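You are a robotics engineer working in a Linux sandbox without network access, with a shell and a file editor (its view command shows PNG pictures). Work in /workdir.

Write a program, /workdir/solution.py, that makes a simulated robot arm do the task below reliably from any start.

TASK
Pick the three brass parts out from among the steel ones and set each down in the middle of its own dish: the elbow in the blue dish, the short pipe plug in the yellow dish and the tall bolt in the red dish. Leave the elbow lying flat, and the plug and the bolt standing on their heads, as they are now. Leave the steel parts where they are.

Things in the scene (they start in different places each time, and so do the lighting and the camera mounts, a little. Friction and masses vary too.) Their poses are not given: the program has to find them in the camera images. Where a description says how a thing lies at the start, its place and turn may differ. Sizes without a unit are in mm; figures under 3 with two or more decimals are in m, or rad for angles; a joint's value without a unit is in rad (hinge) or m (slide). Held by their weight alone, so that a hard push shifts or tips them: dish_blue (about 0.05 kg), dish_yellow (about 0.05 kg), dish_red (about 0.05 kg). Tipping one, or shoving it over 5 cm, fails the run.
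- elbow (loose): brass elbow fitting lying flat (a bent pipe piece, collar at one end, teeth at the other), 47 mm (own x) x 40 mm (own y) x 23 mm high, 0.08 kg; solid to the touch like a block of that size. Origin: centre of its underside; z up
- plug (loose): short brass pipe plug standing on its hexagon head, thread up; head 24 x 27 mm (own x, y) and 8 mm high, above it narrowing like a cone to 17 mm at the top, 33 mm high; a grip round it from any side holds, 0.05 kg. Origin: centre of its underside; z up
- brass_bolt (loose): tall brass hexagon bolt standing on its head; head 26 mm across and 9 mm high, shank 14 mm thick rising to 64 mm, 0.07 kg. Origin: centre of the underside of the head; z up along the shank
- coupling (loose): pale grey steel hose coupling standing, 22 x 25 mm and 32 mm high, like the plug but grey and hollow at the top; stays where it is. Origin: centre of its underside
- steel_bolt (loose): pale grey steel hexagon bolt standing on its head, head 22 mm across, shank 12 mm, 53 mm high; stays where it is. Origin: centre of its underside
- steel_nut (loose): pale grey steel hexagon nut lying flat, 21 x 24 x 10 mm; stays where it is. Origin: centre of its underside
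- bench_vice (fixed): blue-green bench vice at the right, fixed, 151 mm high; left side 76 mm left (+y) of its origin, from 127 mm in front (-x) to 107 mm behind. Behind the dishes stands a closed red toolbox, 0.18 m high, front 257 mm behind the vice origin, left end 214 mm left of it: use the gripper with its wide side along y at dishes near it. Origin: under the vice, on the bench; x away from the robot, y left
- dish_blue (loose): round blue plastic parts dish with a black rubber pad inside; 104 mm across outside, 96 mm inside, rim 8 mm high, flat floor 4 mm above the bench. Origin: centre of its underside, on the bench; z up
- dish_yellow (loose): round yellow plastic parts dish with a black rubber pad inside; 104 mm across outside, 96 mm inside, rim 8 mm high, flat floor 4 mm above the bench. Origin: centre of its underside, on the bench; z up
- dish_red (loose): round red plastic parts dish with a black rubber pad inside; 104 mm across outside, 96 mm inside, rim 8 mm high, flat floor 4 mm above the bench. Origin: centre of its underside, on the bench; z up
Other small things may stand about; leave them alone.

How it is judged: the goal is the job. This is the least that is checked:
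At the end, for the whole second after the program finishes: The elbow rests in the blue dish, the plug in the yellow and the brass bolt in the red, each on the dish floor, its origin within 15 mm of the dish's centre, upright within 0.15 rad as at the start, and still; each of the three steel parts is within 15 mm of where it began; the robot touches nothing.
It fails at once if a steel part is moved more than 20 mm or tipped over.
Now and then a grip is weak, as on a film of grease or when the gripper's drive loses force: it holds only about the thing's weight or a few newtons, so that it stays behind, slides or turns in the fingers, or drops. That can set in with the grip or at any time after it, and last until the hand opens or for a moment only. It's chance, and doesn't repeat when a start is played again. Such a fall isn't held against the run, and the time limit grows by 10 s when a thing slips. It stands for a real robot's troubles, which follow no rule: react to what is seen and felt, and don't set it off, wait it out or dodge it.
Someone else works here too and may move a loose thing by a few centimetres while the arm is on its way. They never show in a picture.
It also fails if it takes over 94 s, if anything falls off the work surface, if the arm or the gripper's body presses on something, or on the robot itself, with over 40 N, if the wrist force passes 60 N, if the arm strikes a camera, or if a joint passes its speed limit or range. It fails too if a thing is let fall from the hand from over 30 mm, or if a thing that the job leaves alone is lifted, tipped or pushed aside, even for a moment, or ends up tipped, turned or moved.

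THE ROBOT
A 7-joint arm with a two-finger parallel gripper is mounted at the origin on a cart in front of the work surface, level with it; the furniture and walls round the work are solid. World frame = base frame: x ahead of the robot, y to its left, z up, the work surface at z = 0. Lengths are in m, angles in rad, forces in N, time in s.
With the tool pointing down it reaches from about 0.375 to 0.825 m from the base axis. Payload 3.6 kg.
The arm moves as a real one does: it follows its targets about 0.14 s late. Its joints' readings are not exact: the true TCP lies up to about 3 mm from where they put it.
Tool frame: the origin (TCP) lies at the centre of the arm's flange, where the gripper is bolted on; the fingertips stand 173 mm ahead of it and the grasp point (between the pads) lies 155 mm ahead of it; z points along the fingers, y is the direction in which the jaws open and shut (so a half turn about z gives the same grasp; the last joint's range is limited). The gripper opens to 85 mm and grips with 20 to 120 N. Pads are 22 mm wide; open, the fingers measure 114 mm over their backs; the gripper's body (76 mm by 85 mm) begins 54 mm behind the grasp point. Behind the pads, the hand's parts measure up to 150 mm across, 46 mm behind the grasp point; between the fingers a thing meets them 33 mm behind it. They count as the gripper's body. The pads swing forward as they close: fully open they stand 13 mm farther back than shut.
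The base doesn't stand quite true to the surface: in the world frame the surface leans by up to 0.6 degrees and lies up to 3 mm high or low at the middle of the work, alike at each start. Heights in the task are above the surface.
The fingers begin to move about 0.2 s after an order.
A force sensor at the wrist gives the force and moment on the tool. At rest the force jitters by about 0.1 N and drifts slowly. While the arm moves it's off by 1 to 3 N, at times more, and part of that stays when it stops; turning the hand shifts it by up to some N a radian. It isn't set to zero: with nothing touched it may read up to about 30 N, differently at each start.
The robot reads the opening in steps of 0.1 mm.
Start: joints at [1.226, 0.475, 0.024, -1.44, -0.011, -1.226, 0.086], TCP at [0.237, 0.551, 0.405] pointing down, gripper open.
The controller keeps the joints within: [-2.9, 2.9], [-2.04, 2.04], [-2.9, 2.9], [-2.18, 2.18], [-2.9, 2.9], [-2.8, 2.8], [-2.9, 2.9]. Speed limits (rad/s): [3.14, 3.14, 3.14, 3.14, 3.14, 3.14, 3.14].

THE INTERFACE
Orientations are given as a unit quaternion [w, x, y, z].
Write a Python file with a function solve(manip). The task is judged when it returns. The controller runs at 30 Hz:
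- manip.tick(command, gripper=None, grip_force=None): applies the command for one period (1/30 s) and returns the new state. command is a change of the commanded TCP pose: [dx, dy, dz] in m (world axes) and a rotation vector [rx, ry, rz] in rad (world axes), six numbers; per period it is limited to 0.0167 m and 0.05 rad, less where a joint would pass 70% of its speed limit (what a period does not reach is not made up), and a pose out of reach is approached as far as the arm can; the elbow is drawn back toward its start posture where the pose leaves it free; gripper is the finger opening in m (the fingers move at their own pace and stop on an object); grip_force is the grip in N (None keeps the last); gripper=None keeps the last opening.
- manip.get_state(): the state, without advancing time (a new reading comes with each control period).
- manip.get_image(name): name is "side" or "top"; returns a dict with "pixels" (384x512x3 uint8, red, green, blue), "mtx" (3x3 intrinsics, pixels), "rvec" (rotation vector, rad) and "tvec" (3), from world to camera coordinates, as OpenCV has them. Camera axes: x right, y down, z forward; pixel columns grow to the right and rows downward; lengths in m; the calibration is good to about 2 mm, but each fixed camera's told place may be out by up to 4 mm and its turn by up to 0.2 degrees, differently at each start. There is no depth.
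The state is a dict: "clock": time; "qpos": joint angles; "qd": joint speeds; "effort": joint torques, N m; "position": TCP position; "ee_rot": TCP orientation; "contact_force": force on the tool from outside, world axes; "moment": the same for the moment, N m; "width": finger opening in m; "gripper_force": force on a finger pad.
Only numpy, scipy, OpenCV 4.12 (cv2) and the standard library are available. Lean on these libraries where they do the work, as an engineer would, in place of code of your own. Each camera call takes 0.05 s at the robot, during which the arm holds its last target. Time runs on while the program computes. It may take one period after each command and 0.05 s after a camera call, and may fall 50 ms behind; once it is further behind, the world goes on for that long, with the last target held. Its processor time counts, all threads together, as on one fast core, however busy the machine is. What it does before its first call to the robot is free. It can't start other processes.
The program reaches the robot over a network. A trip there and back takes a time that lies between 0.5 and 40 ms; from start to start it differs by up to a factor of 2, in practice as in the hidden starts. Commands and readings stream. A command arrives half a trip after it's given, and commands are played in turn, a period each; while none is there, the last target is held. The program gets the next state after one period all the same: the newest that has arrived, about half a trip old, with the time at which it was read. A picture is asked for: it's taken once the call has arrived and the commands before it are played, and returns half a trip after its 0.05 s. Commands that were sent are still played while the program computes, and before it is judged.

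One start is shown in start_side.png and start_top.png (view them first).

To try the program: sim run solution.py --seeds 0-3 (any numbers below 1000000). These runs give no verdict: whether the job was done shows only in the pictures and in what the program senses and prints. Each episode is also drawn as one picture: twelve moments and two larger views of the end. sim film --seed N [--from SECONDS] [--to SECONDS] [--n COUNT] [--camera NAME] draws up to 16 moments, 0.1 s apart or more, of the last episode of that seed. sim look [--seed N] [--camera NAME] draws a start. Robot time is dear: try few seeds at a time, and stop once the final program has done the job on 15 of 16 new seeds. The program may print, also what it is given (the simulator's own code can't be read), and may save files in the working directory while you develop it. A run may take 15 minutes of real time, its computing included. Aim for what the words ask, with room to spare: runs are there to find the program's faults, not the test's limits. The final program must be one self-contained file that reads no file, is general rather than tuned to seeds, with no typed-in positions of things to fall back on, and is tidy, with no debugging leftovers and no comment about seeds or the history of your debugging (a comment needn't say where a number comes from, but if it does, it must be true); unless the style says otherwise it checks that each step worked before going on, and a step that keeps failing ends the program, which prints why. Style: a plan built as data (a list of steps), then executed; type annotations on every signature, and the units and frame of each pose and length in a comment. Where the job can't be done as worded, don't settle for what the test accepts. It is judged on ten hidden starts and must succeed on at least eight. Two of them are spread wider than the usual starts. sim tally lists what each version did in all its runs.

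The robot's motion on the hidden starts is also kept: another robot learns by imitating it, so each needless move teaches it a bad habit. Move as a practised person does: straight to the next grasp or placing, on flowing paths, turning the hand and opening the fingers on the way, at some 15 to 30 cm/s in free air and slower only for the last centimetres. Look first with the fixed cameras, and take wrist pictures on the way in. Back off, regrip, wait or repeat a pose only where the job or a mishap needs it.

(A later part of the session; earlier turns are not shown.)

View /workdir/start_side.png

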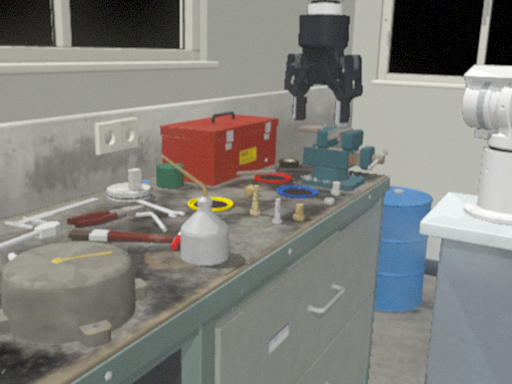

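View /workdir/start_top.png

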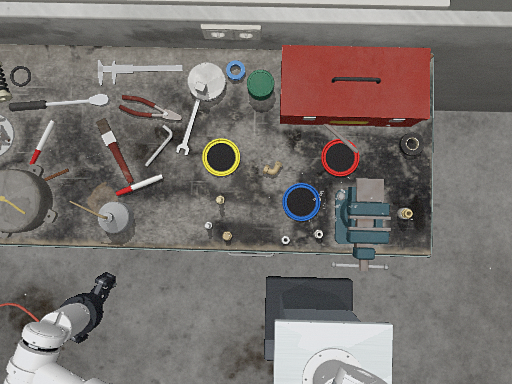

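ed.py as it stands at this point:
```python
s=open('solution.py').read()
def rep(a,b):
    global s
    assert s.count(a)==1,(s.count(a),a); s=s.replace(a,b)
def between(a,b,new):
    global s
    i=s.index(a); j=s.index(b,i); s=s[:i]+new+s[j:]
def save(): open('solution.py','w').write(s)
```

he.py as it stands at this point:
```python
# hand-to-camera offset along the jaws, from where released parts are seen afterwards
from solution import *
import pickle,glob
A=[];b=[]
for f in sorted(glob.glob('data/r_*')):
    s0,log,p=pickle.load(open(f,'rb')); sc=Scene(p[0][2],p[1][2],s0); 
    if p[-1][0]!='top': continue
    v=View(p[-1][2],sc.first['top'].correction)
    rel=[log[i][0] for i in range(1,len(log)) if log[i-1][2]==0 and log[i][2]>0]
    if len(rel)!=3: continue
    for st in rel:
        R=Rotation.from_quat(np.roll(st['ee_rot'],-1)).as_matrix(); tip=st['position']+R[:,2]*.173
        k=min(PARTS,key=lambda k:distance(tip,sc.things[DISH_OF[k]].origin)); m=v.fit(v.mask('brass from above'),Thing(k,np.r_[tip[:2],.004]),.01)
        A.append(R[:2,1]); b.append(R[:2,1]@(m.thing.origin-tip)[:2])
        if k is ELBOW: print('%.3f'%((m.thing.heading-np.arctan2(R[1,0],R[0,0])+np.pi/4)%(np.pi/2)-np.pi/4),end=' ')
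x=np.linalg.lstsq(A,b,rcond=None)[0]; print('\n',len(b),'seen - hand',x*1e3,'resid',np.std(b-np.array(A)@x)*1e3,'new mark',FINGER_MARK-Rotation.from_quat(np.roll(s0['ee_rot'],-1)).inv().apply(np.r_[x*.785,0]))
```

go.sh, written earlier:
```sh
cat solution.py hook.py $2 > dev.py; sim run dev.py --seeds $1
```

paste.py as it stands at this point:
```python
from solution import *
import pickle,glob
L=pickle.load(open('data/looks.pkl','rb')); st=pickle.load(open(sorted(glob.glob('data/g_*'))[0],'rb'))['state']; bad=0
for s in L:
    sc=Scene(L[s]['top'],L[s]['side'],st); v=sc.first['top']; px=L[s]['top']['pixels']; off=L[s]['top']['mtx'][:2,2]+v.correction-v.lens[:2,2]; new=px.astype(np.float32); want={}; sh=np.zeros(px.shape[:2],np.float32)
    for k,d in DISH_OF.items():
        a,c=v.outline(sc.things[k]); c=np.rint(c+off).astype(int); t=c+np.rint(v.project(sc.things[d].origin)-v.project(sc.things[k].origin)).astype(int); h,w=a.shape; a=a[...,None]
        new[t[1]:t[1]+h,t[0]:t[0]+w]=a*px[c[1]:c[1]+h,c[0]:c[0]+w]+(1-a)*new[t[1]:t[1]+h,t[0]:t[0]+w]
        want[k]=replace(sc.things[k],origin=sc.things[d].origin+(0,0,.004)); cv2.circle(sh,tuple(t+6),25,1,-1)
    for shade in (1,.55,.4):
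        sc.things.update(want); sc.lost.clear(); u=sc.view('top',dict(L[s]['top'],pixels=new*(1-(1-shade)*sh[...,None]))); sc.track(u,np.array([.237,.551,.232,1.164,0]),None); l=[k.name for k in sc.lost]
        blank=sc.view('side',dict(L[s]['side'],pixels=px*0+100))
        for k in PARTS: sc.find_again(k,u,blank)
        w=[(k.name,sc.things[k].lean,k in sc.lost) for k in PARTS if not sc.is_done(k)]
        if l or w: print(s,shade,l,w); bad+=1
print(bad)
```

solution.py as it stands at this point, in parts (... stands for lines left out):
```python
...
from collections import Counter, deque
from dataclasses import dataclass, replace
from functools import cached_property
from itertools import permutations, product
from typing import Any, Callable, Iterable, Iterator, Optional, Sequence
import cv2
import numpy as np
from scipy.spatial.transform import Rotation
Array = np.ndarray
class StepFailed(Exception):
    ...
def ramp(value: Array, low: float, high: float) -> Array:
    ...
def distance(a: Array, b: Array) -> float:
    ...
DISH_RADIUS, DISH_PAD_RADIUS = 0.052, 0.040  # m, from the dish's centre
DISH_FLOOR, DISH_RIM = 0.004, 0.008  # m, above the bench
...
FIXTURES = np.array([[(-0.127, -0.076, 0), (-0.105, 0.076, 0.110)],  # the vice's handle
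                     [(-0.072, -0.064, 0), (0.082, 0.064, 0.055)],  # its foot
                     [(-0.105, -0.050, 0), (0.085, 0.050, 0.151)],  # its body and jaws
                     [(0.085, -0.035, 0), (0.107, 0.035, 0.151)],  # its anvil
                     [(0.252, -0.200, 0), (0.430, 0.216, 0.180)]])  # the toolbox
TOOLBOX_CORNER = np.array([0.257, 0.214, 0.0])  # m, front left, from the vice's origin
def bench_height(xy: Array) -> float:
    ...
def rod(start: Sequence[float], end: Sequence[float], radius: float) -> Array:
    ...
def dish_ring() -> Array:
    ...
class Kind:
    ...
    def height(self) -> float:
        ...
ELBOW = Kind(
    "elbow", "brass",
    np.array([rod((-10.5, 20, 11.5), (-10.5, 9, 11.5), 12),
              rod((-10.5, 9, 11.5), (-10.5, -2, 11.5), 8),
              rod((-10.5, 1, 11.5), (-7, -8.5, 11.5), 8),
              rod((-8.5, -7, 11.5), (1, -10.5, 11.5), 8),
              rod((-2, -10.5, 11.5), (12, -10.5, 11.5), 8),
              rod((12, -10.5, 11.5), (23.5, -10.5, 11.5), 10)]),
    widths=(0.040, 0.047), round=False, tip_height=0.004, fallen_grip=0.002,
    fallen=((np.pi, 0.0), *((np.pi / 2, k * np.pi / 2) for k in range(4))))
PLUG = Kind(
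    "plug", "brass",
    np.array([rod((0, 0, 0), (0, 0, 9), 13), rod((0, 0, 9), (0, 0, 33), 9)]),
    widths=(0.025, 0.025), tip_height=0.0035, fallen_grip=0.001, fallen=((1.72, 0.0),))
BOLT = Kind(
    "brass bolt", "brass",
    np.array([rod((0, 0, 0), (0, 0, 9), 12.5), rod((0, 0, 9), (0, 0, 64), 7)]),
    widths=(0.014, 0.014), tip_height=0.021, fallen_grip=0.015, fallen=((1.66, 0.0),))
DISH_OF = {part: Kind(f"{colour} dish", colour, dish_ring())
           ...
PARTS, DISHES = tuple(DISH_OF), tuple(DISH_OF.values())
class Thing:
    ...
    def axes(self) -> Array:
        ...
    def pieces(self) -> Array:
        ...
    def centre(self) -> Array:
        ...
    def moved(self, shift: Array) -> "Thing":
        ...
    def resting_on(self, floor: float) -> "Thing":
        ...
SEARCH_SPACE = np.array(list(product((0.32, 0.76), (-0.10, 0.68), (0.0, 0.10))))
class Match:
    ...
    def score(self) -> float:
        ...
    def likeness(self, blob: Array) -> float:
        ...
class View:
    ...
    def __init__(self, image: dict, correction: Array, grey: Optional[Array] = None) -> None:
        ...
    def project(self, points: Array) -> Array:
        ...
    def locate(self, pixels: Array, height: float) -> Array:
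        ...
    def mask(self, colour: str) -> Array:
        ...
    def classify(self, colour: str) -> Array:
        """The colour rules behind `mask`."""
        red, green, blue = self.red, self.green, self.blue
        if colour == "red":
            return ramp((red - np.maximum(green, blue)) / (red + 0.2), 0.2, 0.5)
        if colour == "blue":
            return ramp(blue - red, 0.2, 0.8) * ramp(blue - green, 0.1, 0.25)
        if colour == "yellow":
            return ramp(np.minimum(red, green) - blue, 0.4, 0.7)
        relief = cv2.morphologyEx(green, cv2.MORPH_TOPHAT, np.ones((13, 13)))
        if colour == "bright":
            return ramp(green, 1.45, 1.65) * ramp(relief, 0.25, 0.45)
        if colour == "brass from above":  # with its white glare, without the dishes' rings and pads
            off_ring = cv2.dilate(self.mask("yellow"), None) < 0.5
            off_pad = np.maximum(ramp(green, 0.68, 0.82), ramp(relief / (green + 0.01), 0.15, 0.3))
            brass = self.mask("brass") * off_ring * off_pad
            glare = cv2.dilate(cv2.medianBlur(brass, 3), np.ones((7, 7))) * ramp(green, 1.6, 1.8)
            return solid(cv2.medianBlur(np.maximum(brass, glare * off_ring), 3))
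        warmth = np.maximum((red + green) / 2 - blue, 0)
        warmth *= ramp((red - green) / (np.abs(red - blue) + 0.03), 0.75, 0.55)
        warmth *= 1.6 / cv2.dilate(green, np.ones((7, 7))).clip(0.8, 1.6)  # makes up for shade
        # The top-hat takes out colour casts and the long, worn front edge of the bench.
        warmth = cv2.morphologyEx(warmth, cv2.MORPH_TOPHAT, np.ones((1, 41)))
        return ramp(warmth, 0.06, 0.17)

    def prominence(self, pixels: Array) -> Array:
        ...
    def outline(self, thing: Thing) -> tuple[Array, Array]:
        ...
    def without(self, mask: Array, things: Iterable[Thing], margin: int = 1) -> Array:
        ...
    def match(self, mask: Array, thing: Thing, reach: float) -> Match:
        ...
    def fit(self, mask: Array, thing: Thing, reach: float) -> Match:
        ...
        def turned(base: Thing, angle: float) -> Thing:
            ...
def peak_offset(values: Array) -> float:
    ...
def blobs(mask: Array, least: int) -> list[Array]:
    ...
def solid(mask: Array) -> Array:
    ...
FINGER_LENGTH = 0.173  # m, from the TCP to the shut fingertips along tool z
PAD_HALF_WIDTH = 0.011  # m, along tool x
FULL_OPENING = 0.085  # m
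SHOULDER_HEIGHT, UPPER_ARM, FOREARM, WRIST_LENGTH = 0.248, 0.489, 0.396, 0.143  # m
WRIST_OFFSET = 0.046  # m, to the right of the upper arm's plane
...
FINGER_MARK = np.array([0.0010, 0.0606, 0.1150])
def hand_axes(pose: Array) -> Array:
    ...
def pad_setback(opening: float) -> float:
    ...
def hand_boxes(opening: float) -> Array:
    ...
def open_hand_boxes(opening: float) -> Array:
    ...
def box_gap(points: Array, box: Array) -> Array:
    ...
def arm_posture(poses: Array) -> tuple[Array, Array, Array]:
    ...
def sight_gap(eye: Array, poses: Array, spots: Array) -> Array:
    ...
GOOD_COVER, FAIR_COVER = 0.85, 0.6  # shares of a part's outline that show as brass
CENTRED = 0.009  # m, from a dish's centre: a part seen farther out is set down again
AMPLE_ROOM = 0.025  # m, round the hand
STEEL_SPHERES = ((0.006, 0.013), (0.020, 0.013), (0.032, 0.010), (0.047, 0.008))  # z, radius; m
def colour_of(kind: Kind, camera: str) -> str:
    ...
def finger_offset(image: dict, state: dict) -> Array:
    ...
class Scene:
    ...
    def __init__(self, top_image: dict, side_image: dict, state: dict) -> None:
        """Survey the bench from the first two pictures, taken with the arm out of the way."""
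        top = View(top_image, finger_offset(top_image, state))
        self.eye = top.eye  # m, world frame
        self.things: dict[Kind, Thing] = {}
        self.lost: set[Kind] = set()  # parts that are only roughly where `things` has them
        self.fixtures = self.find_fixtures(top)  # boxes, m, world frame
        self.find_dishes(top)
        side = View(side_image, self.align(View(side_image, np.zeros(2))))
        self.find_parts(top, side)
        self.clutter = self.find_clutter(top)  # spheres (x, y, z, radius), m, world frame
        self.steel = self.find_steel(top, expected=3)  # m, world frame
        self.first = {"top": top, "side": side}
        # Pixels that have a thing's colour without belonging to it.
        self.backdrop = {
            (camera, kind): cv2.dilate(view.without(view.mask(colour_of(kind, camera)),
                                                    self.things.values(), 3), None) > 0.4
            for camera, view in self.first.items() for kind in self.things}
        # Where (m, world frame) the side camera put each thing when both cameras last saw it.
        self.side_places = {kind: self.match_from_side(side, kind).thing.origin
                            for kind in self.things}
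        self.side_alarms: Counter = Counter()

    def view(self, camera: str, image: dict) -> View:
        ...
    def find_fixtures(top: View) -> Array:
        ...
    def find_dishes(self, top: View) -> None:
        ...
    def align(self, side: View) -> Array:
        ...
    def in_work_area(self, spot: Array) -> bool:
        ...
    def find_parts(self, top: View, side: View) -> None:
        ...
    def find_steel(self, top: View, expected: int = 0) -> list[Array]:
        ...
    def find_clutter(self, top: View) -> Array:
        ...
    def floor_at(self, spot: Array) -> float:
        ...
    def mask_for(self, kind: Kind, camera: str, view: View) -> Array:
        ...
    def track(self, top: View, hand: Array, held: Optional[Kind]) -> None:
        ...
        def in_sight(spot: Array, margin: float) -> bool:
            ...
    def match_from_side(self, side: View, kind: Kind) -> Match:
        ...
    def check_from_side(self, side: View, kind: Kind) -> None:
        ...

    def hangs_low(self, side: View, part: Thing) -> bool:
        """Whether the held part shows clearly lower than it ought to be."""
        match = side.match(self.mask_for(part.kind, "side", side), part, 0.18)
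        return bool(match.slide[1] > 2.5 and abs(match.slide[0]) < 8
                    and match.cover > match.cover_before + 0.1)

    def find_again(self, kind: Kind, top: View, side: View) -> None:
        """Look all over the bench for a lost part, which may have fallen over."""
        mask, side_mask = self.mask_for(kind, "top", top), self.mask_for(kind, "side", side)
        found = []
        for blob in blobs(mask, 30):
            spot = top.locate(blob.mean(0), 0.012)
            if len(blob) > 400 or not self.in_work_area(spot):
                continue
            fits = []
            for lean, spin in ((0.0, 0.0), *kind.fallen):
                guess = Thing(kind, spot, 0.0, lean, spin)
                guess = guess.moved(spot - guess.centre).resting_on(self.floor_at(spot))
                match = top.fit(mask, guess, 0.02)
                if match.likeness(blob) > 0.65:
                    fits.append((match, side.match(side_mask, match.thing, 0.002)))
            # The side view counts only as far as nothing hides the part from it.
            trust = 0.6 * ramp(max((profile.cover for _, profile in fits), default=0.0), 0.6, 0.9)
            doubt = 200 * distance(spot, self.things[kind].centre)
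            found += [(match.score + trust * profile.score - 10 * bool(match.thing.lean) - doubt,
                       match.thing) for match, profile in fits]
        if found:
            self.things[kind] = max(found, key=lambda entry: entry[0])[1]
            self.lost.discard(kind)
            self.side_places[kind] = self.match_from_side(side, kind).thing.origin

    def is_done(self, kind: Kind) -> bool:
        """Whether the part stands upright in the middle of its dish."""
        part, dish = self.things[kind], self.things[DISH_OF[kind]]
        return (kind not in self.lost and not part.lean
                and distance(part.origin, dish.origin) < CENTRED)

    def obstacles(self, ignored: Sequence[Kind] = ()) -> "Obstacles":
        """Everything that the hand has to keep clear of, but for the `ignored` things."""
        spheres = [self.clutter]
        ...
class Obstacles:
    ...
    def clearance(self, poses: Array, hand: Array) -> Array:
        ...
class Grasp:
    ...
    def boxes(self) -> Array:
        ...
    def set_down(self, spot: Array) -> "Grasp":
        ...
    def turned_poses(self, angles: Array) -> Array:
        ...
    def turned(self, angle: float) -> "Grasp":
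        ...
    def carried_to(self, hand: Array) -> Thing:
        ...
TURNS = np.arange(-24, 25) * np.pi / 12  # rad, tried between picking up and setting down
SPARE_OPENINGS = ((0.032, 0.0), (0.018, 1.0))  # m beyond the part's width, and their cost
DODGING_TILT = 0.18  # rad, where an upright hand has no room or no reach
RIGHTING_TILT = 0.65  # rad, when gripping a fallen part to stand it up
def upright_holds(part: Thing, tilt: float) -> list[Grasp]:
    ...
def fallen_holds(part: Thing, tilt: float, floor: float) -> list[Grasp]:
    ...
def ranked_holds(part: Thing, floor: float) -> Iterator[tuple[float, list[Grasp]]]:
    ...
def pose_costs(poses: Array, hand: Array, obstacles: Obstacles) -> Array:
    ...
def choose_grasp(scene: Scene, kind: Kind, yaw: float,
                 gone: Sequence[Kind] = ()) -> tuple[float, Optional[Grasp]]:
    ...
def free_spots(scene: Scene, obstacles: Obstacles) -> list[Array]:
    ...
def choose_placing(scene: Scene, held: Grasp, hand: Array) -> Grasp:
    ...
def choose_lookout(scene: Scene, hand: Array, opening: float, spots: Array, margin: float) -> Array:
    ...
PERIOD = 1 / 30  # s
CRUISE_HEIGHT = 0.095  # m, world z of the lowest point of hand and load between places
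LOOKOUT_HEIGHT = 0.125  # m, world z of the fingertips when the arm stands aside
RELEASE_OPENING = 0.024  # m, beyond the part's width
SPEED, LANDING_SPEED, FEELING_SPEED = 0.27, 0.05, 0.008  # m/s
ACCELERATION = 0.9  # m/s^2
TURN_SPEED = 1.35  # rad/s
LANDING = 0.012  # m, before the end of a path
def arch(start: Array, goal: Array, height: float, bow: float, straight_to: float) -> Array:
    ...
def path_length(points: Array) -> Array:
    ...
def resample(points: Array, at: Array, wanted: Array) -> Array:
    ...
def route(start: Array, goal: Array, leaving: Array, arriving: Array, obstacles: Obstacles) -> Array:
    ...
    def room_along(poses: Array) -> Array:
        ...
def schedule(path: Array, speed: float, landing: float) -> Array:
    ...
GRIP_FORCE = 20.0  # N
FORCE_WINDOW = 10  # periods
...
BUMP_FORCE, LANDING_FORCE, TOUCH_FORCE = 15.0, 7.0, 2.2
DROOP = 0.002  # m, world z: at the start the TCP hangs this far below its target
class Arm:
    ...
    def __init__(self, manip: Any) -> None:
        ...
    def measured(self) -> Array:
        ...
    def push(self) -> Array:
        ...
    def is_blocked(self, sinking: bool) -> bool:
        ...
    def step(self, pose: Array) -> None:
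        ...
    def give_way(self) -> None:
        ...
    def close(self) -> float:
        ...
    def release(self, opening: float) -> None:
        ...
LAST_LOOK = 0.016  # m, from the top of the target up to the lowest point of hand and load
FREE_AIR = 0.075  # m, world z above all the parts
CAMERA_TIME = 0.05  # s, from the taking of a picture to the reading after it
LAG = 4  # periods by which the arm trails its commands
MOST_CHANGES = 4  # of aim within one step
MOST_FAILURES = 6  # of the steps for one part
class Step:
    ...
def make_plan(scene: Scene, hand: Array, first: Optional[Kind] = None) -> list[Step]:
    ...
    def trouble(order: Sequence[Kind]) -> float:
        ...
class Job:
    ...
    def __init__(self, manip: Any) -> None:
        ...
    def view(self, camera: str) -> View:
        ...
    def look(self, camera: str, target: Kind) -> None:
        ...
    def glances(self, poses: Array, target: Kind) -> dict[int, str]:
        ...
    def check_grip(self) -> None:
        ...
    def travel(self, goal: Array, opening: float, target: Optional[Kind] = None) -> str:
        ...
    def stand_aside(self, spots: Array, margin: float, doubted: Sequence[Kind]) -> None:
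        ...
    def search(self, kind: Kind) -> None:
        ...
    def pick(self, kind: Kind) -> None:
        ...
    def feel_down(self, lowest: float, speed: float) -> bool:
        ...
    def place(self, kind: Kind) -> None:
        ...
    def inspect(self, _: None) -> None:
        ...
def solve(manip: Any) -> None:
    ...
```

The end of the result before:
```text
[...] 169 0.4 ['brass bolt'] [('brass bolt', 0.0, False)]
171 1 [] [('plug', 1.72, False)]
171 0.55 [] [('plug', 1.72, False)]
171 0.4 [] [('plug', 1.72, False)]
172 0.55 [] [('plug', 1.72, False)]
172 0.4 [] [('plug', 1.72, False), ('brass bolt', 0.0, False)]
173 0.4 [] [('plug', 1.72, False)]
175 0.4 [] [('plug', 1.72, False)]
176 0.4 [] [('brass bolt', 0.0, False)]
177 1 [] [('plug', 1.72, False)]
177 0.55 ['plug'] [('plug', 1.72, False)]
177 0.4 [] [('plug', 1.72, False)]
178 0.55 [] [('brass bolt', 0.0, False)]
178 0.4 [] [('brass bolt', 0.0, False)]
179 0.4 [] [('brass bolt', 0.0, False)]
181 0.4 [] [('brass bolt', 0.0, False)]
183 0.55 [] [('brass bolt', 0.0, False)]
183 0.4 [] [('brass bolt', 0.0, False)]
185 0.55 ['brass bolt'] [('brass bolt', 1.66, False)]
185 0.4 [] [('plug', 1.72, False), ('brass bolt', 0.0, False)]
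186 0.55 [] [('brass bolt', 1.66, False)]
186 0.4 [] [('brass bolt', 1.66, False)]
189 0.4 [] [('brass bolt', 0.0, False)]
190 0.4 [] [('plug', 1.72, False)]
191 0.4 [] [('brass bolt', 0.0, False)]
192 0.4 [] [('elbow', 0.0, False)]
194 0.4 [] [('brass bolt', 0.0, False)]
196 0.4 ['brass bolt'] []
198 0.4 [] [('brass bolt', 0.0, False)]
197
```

```bash
cd /workdir; python3 - <<'E'
s=open('paste.py').read()
s=s.replace("new=px.astype(np.float32);","hole=np.zeros(px.shape[:2],np.uint8); [cv2.circle(hole,tuple(np.rint(v.project(sc.things[k].centre)+off).astype(int)),13 if k is ELBOW else 8,1,-1) for k in PARTS]; new=px.astype(np.float32); new[hole>0]=v.grey;").replace("bad=0","bad=0;T=[]")
s=s.replace("bad+=1","""bad+=1
        for k in PARTS:
            if not sc.is_done(k) or k.name in l:
                c=tuple(u.project(want[k].origin)); T.append(np.hstack([cv2.getRectSubPix(np.clip(x,0,255).astype(np.uint8),(44,44),c) for x in (np.dstack([u.blue,u.green,u.red])*110,np.dstack([sc.backdrop['top',k],sc.mask_for(k,'top',u),u.mask('yellow')])*255)]))""")
s+="T=(T+[T[0]*0]*60)[:60]; cv2.imwrite('v.png',cv2.resize(np.vstack([np.hstack(T[i:i+6]) for i in range(0,60,6)]),None,fx=3,fy=3,interpolation=0))\n"
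open('paste.py','w').write(s)
E
OMP_NUM_THREADS=1 python3 paste.py | awk '{print $2}' | sort | uniq -c
```

View /workdir/v.png

```text
      1 
     25 0.4
     25 0.55
```

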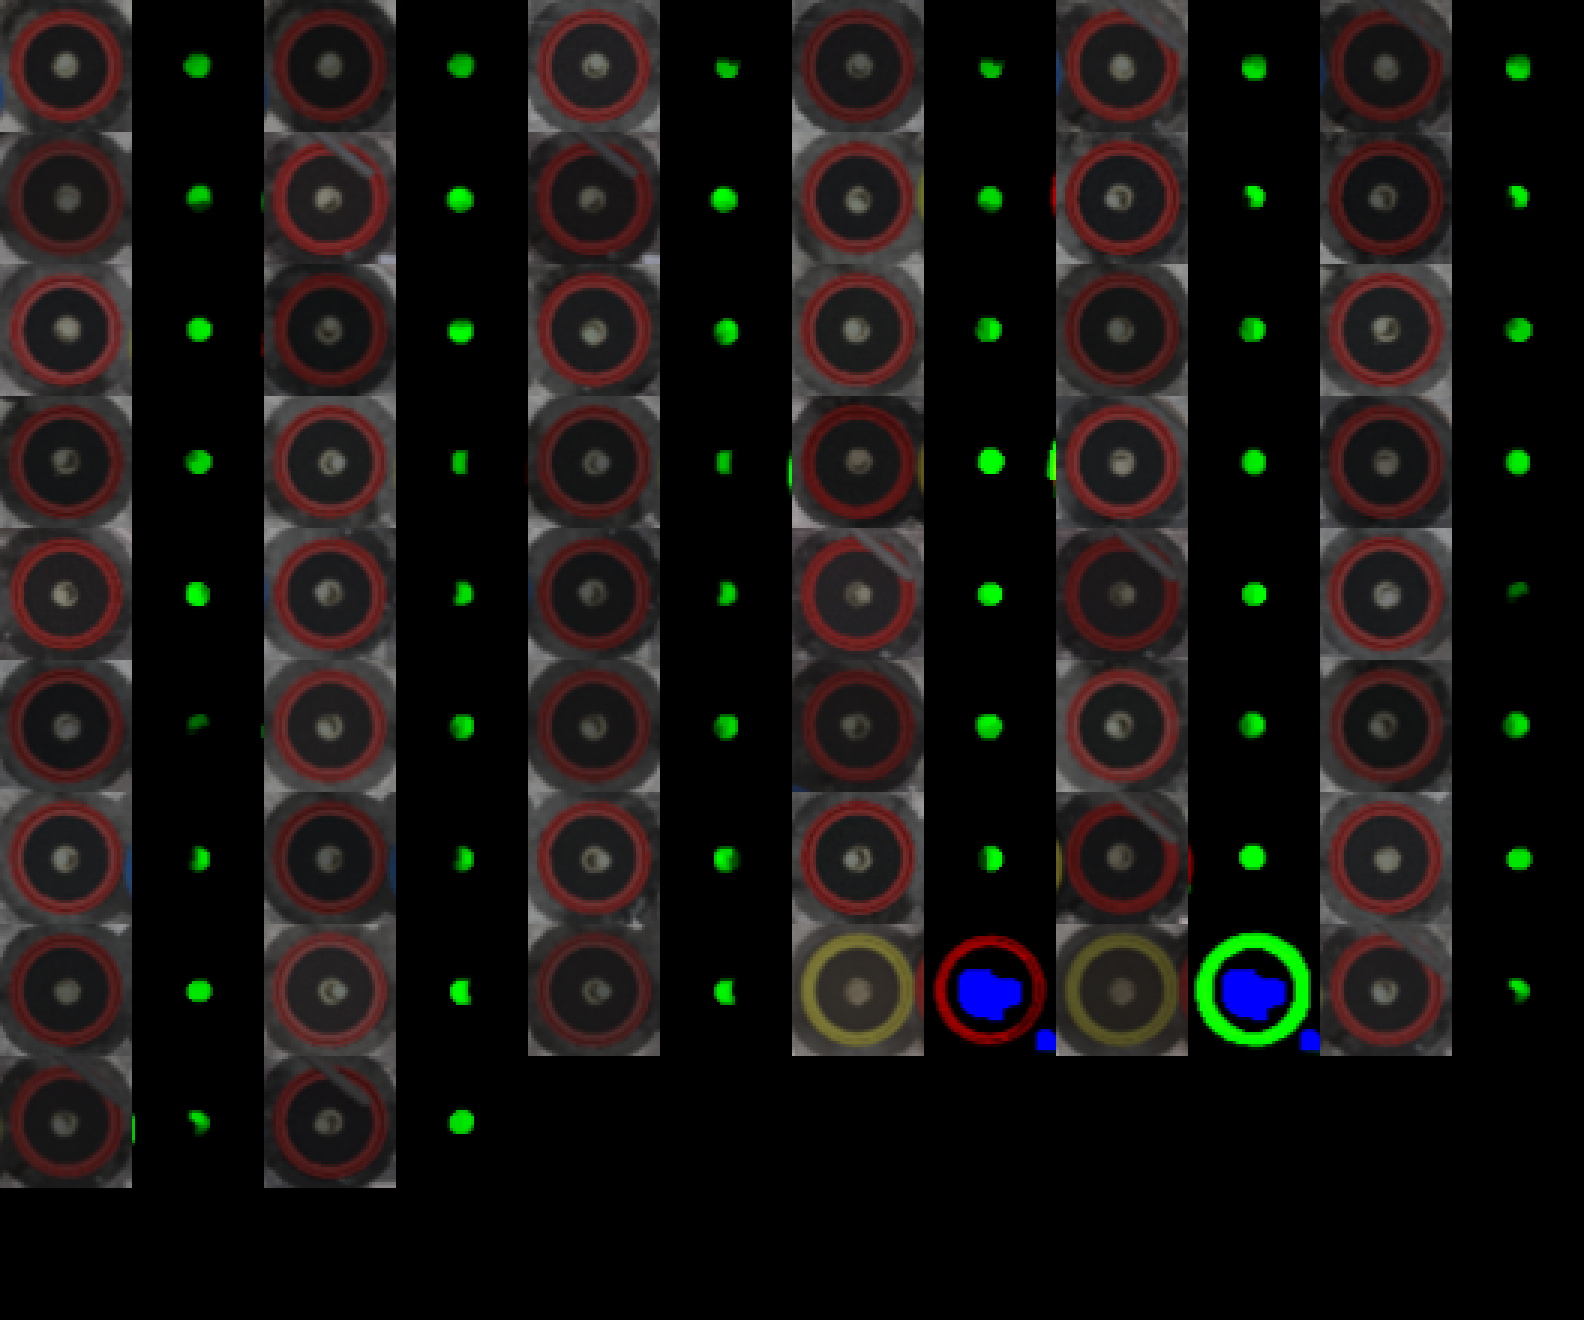

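```bash
cd /workdir; python3 - <<'E'
from ed import *
between('''            off_ring =''',"        warmth = np.max",'''            ring = (self.mask("yellow") > 0.5) | (np.minimum(red, green) - blue > 0.3 * green + 0.03)
            off_ring = cv2.dilate(ring.astype(np.uint8), None) == 0
            contrast = relief / (green + 0.01)
            off_pad = np.maximum(ramp(green, 0.68, 0.82), ramp(contrast, 0.15, 0.3))
            brass = self.mask("brass") * off_ring * off_pad
            glare = np.maximum(ramp(green, 1.6, 1.8), ramp(contrast, 0.55, 0.65))
            glare *= cv2.dilate(cv2.medianBlur(brass, 3), np.ones((7, 7))) * off_ring
            return solid(cv2.medianBlur(np.maximum(brass, glare), 3))
''')
rep('''        self.backdrop = {
            (camera, kind): cv2.dilate(view.without(view.mask(colour_of(kind, camera)),
                                                    self.things.values(), 3), None) > 0.4
''','''        hulls = [replace(thing, kind=replace(kind, pieces=kind.pieces.reshape(1, -1, 3)))
                 for kind, thing in self.things.items()]
        self.backdrop = {
            (camera, kind):
                cv2.dilate(view.without(view.mask(colour_of(kind, camera)), hulls, 3), None) > 0.4
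''')
between("    def find_again","    def is_done",'''    def find_again(self, kind: Kind, top: View, side: View) -> None:
        """Find out whether a part stands or has fallen over and, if it is lost, where it is."""
        mask, side_mask = self.mask_for(kind, "top", top), self.mask_for(kind, "side", side)
        found = []
        for blob in blobs(mask, 30):
            spot = top.locate(blob.mean(0), 0.012)
            away = distance(spot, self.things[kind].centre)
            if len(blob) > 400 or not self.in_work_area(spot) or away > 0.02 and kind not in self.lost:
                continue
            fits = []
            for lean, spin in ((0.0, 0.0), *kind.fallen):
                guess = Thing(kind, spot, 0.0, lean, spin)
                guess = guess.moved(spot - guess.centre).resting_on(self.floor_at(spot))
                match = top.fit(mask, guess, 0.02)
                if match.likeness(blob) > 0.65:
                    fits.append((match, side.match(side_mask, match.thing, 0.002)))
            if fits:
                # The side view counts only as far as nothing hides the part from it.
                trust = 0.6 * ramp(max(profile.cover for _, profile in fits), 0.6, 0.9)
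                merits = [match.score + trust * profile.score - 10 * bool(match.thing.lean)
                          for match, profile in fits]
                match = fits[np.argmax(merits)][0]
                found.append((match.likeness(blob) + 0.2 * trust - away, match.thing))
        if found:
            self.things[kind] = max(found, key=lambda entry: entry[0])[1]
            self.lost.discard(kind)
            self.side_places[kind] = self.match_from_side(side, kind).thing.origin

''')
save()
E
OMP_NUM_THREADS=1 python3 off.py | cut -c1-160 | grep -v "^[0-9]* ('[epb]" & OMP_NUM_THREADS=1 python3 paste.py | tail -20; wait; python3 he.py; sh go.sh 60;  sh go.sh 13-16
```

```text
57 nomark
178 nomark
[0.012 0.017 0.008] [0.016 0.04  0.026] [ 0.359  0.013 -0.001] [0.607 0.485 0.001]
blue dish noticed 1.0 err [0.002 0.004 0.005 0.006]
yellow dish noticed 1.0 err [0.001 0.003 0.005 0.007]
red dish noticed 1.0 err [0.002 0.004 0.005 0.007]
elbow noticed 0.965 err [0.004 0.008 0.019 0.032]
plug noticed 0.905 err [0.004 0.009 0.015 0.039]
brass bolt noticed 0.955 err [0.003 0.009 0.028 0.077]
17 0.4 ['brass bolt'] []
90 0.55 ['brass bolt'] []
90 0.4 ['brass bolt'] []
95 0.55 ['brass bolt'] []
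95 0.4 ['brass bolt'] []
185 0.4 ['brass bolt'] []
6
0.032 -0.012 0.019 0.039 0.010 -0.007 0.011 0.181 -0.016 -0.017 
 30 seen - hand [ 0.21627094 -0.06422968] resid 0.7428426911493429 new mark [0.00097922 0.06042412 0.1150008 ]
seed 60: ran (15.98 s, 0.07 s of it while the program computed)
  peaks (forces smoothed over 0.04 s; joint_speed as a share of its limit): {'wrist_N': 10.86, 'joint_speed': 0.32}
  printed:
    steel 3 elbow(529,320,0 h0.02 l0.00 s0.0) plug(367,209,-1 h0.00 l0.00 s0.0) brass bolt(395,160,-1 h0.00 l0.00 s0.0)
    0.00-2.43 plug [0.367 0.209 0.002 1.833 0.   ] 0.057 arrived
      closed 23.2 F 20.5 err [-0.2  0.3 -0.3]
    2.97-4.71 yellow dish [0.51  0.109 0.007 1.833 0.   ] 0.000 arrived
    5.28-6.72 brass bolt [0.395 0.16  0.02  1.833 0.   ] 0.046 arrived
      closed 13.0 F 22.7 err [ 0.9  0.1 -0.2]
    7.22-8.79 red dish [0.502 0.219 0.025 1.833 0.   ] 0.000 arrived
    9.36-10.81 elbow [0.529 0.321 0.004 1.591 0.   ] 0.065 arrived
      closed 46.6 F 22.2 err [ 2.  -1.5  0.1]
    11.24-12.84 blue dish [0.645 0.263 0.009 1.591 0.   ] 0.000 arrived
    13.44-14.47 None [0.645 0.383 0.125 1.591 0.   ] 0.071 arrived
    Done: the three brass parts stand in the middle of their dishes.
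    rec 1799218965_7039
    OFFSETS mm [1.0, 2.4, 1.4]
seed 60 drawn, picture: /workdir/pics/film_23_60.png
1 run
seed 13: ran (19.6 s, 0.08 s of it while the program computed)
  peaks (forces smoothed over 0.04 s; joint_speed as a share of its limit): {'wrist_N': 20.76, 'joint_speed': 0.46}; upsets: ['elbow was moved 32 mm at 1.3 s']
  printed:
    steel 3 elbow(594,302,0 h4.05 l0.00 s0.0) plug(372,199,-1 h0.00 l0.00 s0.0) brass bolt(555,432,1 h0.00 l0.00 s0.0)
      1.33 track elbow(594,302,0 h4.05 l0.00 s0.0) -> elbow(576,275,0 h4.05 l0.00 s0.0)
    0.00-2.27 brass bolt [0.555 0.432 0.022 1.047 0.   ] 0.046 arrived
      closed 13.0 F 22.8 err [ 0.7  0.9 -0.2]
    2.77-4.14 red dish [0.489 0.25  0.025 1.047 0.   ] 0.000 changed
    4.14-4.89 red dish [0.489 0.25  0.067 1.047 0.   ] 0.000 arrived
      felt True faltered True
    7.92-9.64 plug [0.372 0.199 0.002 0.    0.   ] 0.057 arrived
      closed 24.8 F 19.5 err [ 1.2  0.1 -0.1]
    10.14-11.97 yellow dish [0.491 0.362 0.008 0.    0.   ] 0.000 arrived
    12.54-14.22 elbow [0.576 0.275 0.004 0.912 0.   ] 0.072 arrived
      closed 39.3 F 20.9 err [ 0.8 -0.8 -0.4]
    14.72-16.48 blue dish [0.558 0.09  0.008 0.912 0.   ] 0.000 arrived
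    17.05-18.08 None [0.438 0.09  0.125 0.912 0.   ] 0.063 arrived
      18.12 track elbow(558,90,4 h4.05 l0.00 s0.0) -> elbow(561,86,4 h4.05 l0.00 s0.0)
    Done: the three brass parts stand in the middle of their dishes.
    rec 1799218997_7067
    OFFSETS mm [4.5, 3.1, 1.3]
seed 14: ran (17.01 s, 0.1 s of it while the program computed)
  peaks (forces smoothed over 0.04 s; joint_speed as a share of its limit): {'wrist_N': 12.18, 'joint_speed': 0.4}
  printed:
    steel 3 elbow(475,245,-1 h4.63 l0.00 s0.0) plug(459,112,-1 h0.00 l0.00 s0.0) brass bolt(416,171,-1 h0.00 l0.00 s0.0)
    0.00-2.53 brass bolt [0.416 0.171 0.02  0.524 0.   ] 0.046 arrived
      closed 13.0 F 23.0 err [ 0.8  0.7 -0.1]
    3.03-4.94 red dish [0.584 0.332 0.026 0.524 0.   ] 0.000 arrived
    5.51-7.22 elbow [0.475 0.245 0.003 1.491 0.   ] 0.072 arrived
      closed 39.3 F 20.3 err [ 0.   0.6 -0.7]
    7.72-9.46 blue dish [0.58  0.103 0.008 1.491 0.   ] 0.000 arrived
    10.03-11.51 plug [0.459 0.112 0.002 1.309 0.   ] 0.057 arrived
      closed 23.5 F 20.1 err [ 0.9  0.5 -0.1]
      12.71 track brass bolt(584,331,4 h0.00 l0.00 s0.0) -> brass bolt(587,328,4 h0.00 l0.00 s0.0)
    12.04-13.78 yellow dish [0.599 0.218 0.008 1.309 0.   ] 0.000 arrived
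    14.34-15.47 None [0.449 0.218 0.125 1.309 0.   ] 0.047 arrived
      15.51 track elbow(580,102,4 h4.63 l0.00 s0.0) -> elbow(585,104,4 h4.65 l0.00 s0.0)
      15.51 track plug(599,217,4 h0.00 l0.00 s0.0) -> plug(603,217,4 h0.00 l0.00 s0.0)
    Done: the three brass parts stand in the middle of their dishes.
    rec 1799218992_7068
    OFFSETS mm [4.2, 4.1, 5.3]
seed 15: ran (16.36 s, 0.08 s of it while the program computed)
  peaks (forces smoothed over 0.04 s; joint_speed as a share of its limit): {'wrist_N': 10.55, 'joint_speed': 0.43}
  printed:
    steel 3 elbow(383,373,-1 h5.36 l0.00 s0.0) plug(479,397,-0 h0.00 l0.00 s0.0) brass bolt(395,236,-1 h0.00 l0.00 s0.0)
    0.00-2.00 elbow [0.383 0.373 0.003 2.219 0.   ] 0.072 arrived
      closed 39.1 F 20.9 err [-0.5 -0.6 -0.7]
    2.50-4.47 blue dish [0.621 0.31  0.008 2.219 0.   ] 0.000 arrived
    5.04-6.66 plug [0.479 0.397 0.003 1.833 0.   ] 0.057 arrived
      closed 23.8 F 19.8 err [ 2.3 -1.2  0. ]
    7.16-9.22 yellow dish [0.501 0.13  0.007 1.833 0.   ] 0.000 arrived
    9.79-11.31 brass bolt [0.395 0.236 0.02  1.833 0.   ] 0.046 arrived
      closed 13.0 F 22.9 err [ 0.9 -0.2 -0.2]
    11.81-13.31 red dish [0.503 0.244 0.025 1.833 0.   ] 0.000 arrived
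    13.88-14.84 None [0.443 0.334 0.125 1.833 0.   ] 0.037 arrived
    Done: the three brass parts stand in the middle of their dishes.
    rec 1799219003_7070
    OFFSETS mm [2.9, 2.0, 1.6]
seed 16: ran (17.09 s, 0.07 s of it while the program computed)
  peaks (forces smoothed over 0.04 s; joint_speed as a share of its limit): {'wrist_N': 19.06, 'joint_speed': 0.27}; upsets: ['elbow was moved 20 mm at 1.7 s']
  printed:
    steel 3 elbow(608,270,0 h5.49 l0.00 s0.0) plug(380,223,-1 h0.00 l0.00 s0.0) brass bolt(468,328,-0 h0.00 l0.00 s0.0)
    0.00-2.40 plug [0.38  0.223 0.002 1.047 0.   ] 0.057 arrived
      closed 24.6 F 19.6 err [ 0.6  0.7 -0.1]
      3.57 track elbow(608,270,0 h5.49 l0.00 s0.0) -> elbow(628,266,1 h5.48 l0.00 s0.0)
    2.90-4.51 yellow dish [0.51  0.216 0.008 1.047 0.   ] 0.000 arrived
    5.04-6.58 elbow [0.628 0.266 0.005 0.768 0.   ] 0.079 arrived
      closed 46.7 F 21.8 err [ 0.9  0.8 -0.6]
    7.08-8.61 blue dish [0.61  0.154 0.008 0.507 0.   ] 0.000 arrived
    9.18-11.01 brass bolt [0.468 0.328 0.021 0.524 0.   ] 0.046 arrived
      closed 13.0 F 22.7 err [ 2.1 -1.  -0. ]
    11.51-13.78 red dish [0.602 0.039 0.025 0.524 0.   ] 0.000 arrived
    14.34-15.57 None [0.422 0.099 0.125 0.524 0.   ] 0.037 arrived
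    Done: the three brass parts stand in the middle of their dishes.
    rec 1799218996_7069
    OFFSETS mm [1.7, 2.1, 2.6]
seed 13 drawn, picture: /workdir/pics/film_27_13.png
seed 14 drawn, picture: /workdir/pics/film_27_14.png
seed 15 drawn, picture: /workdir/pics/film_27_15.png
seed 16 drawn, picture: /workdir/pics/film_27_16.png
4 run
```

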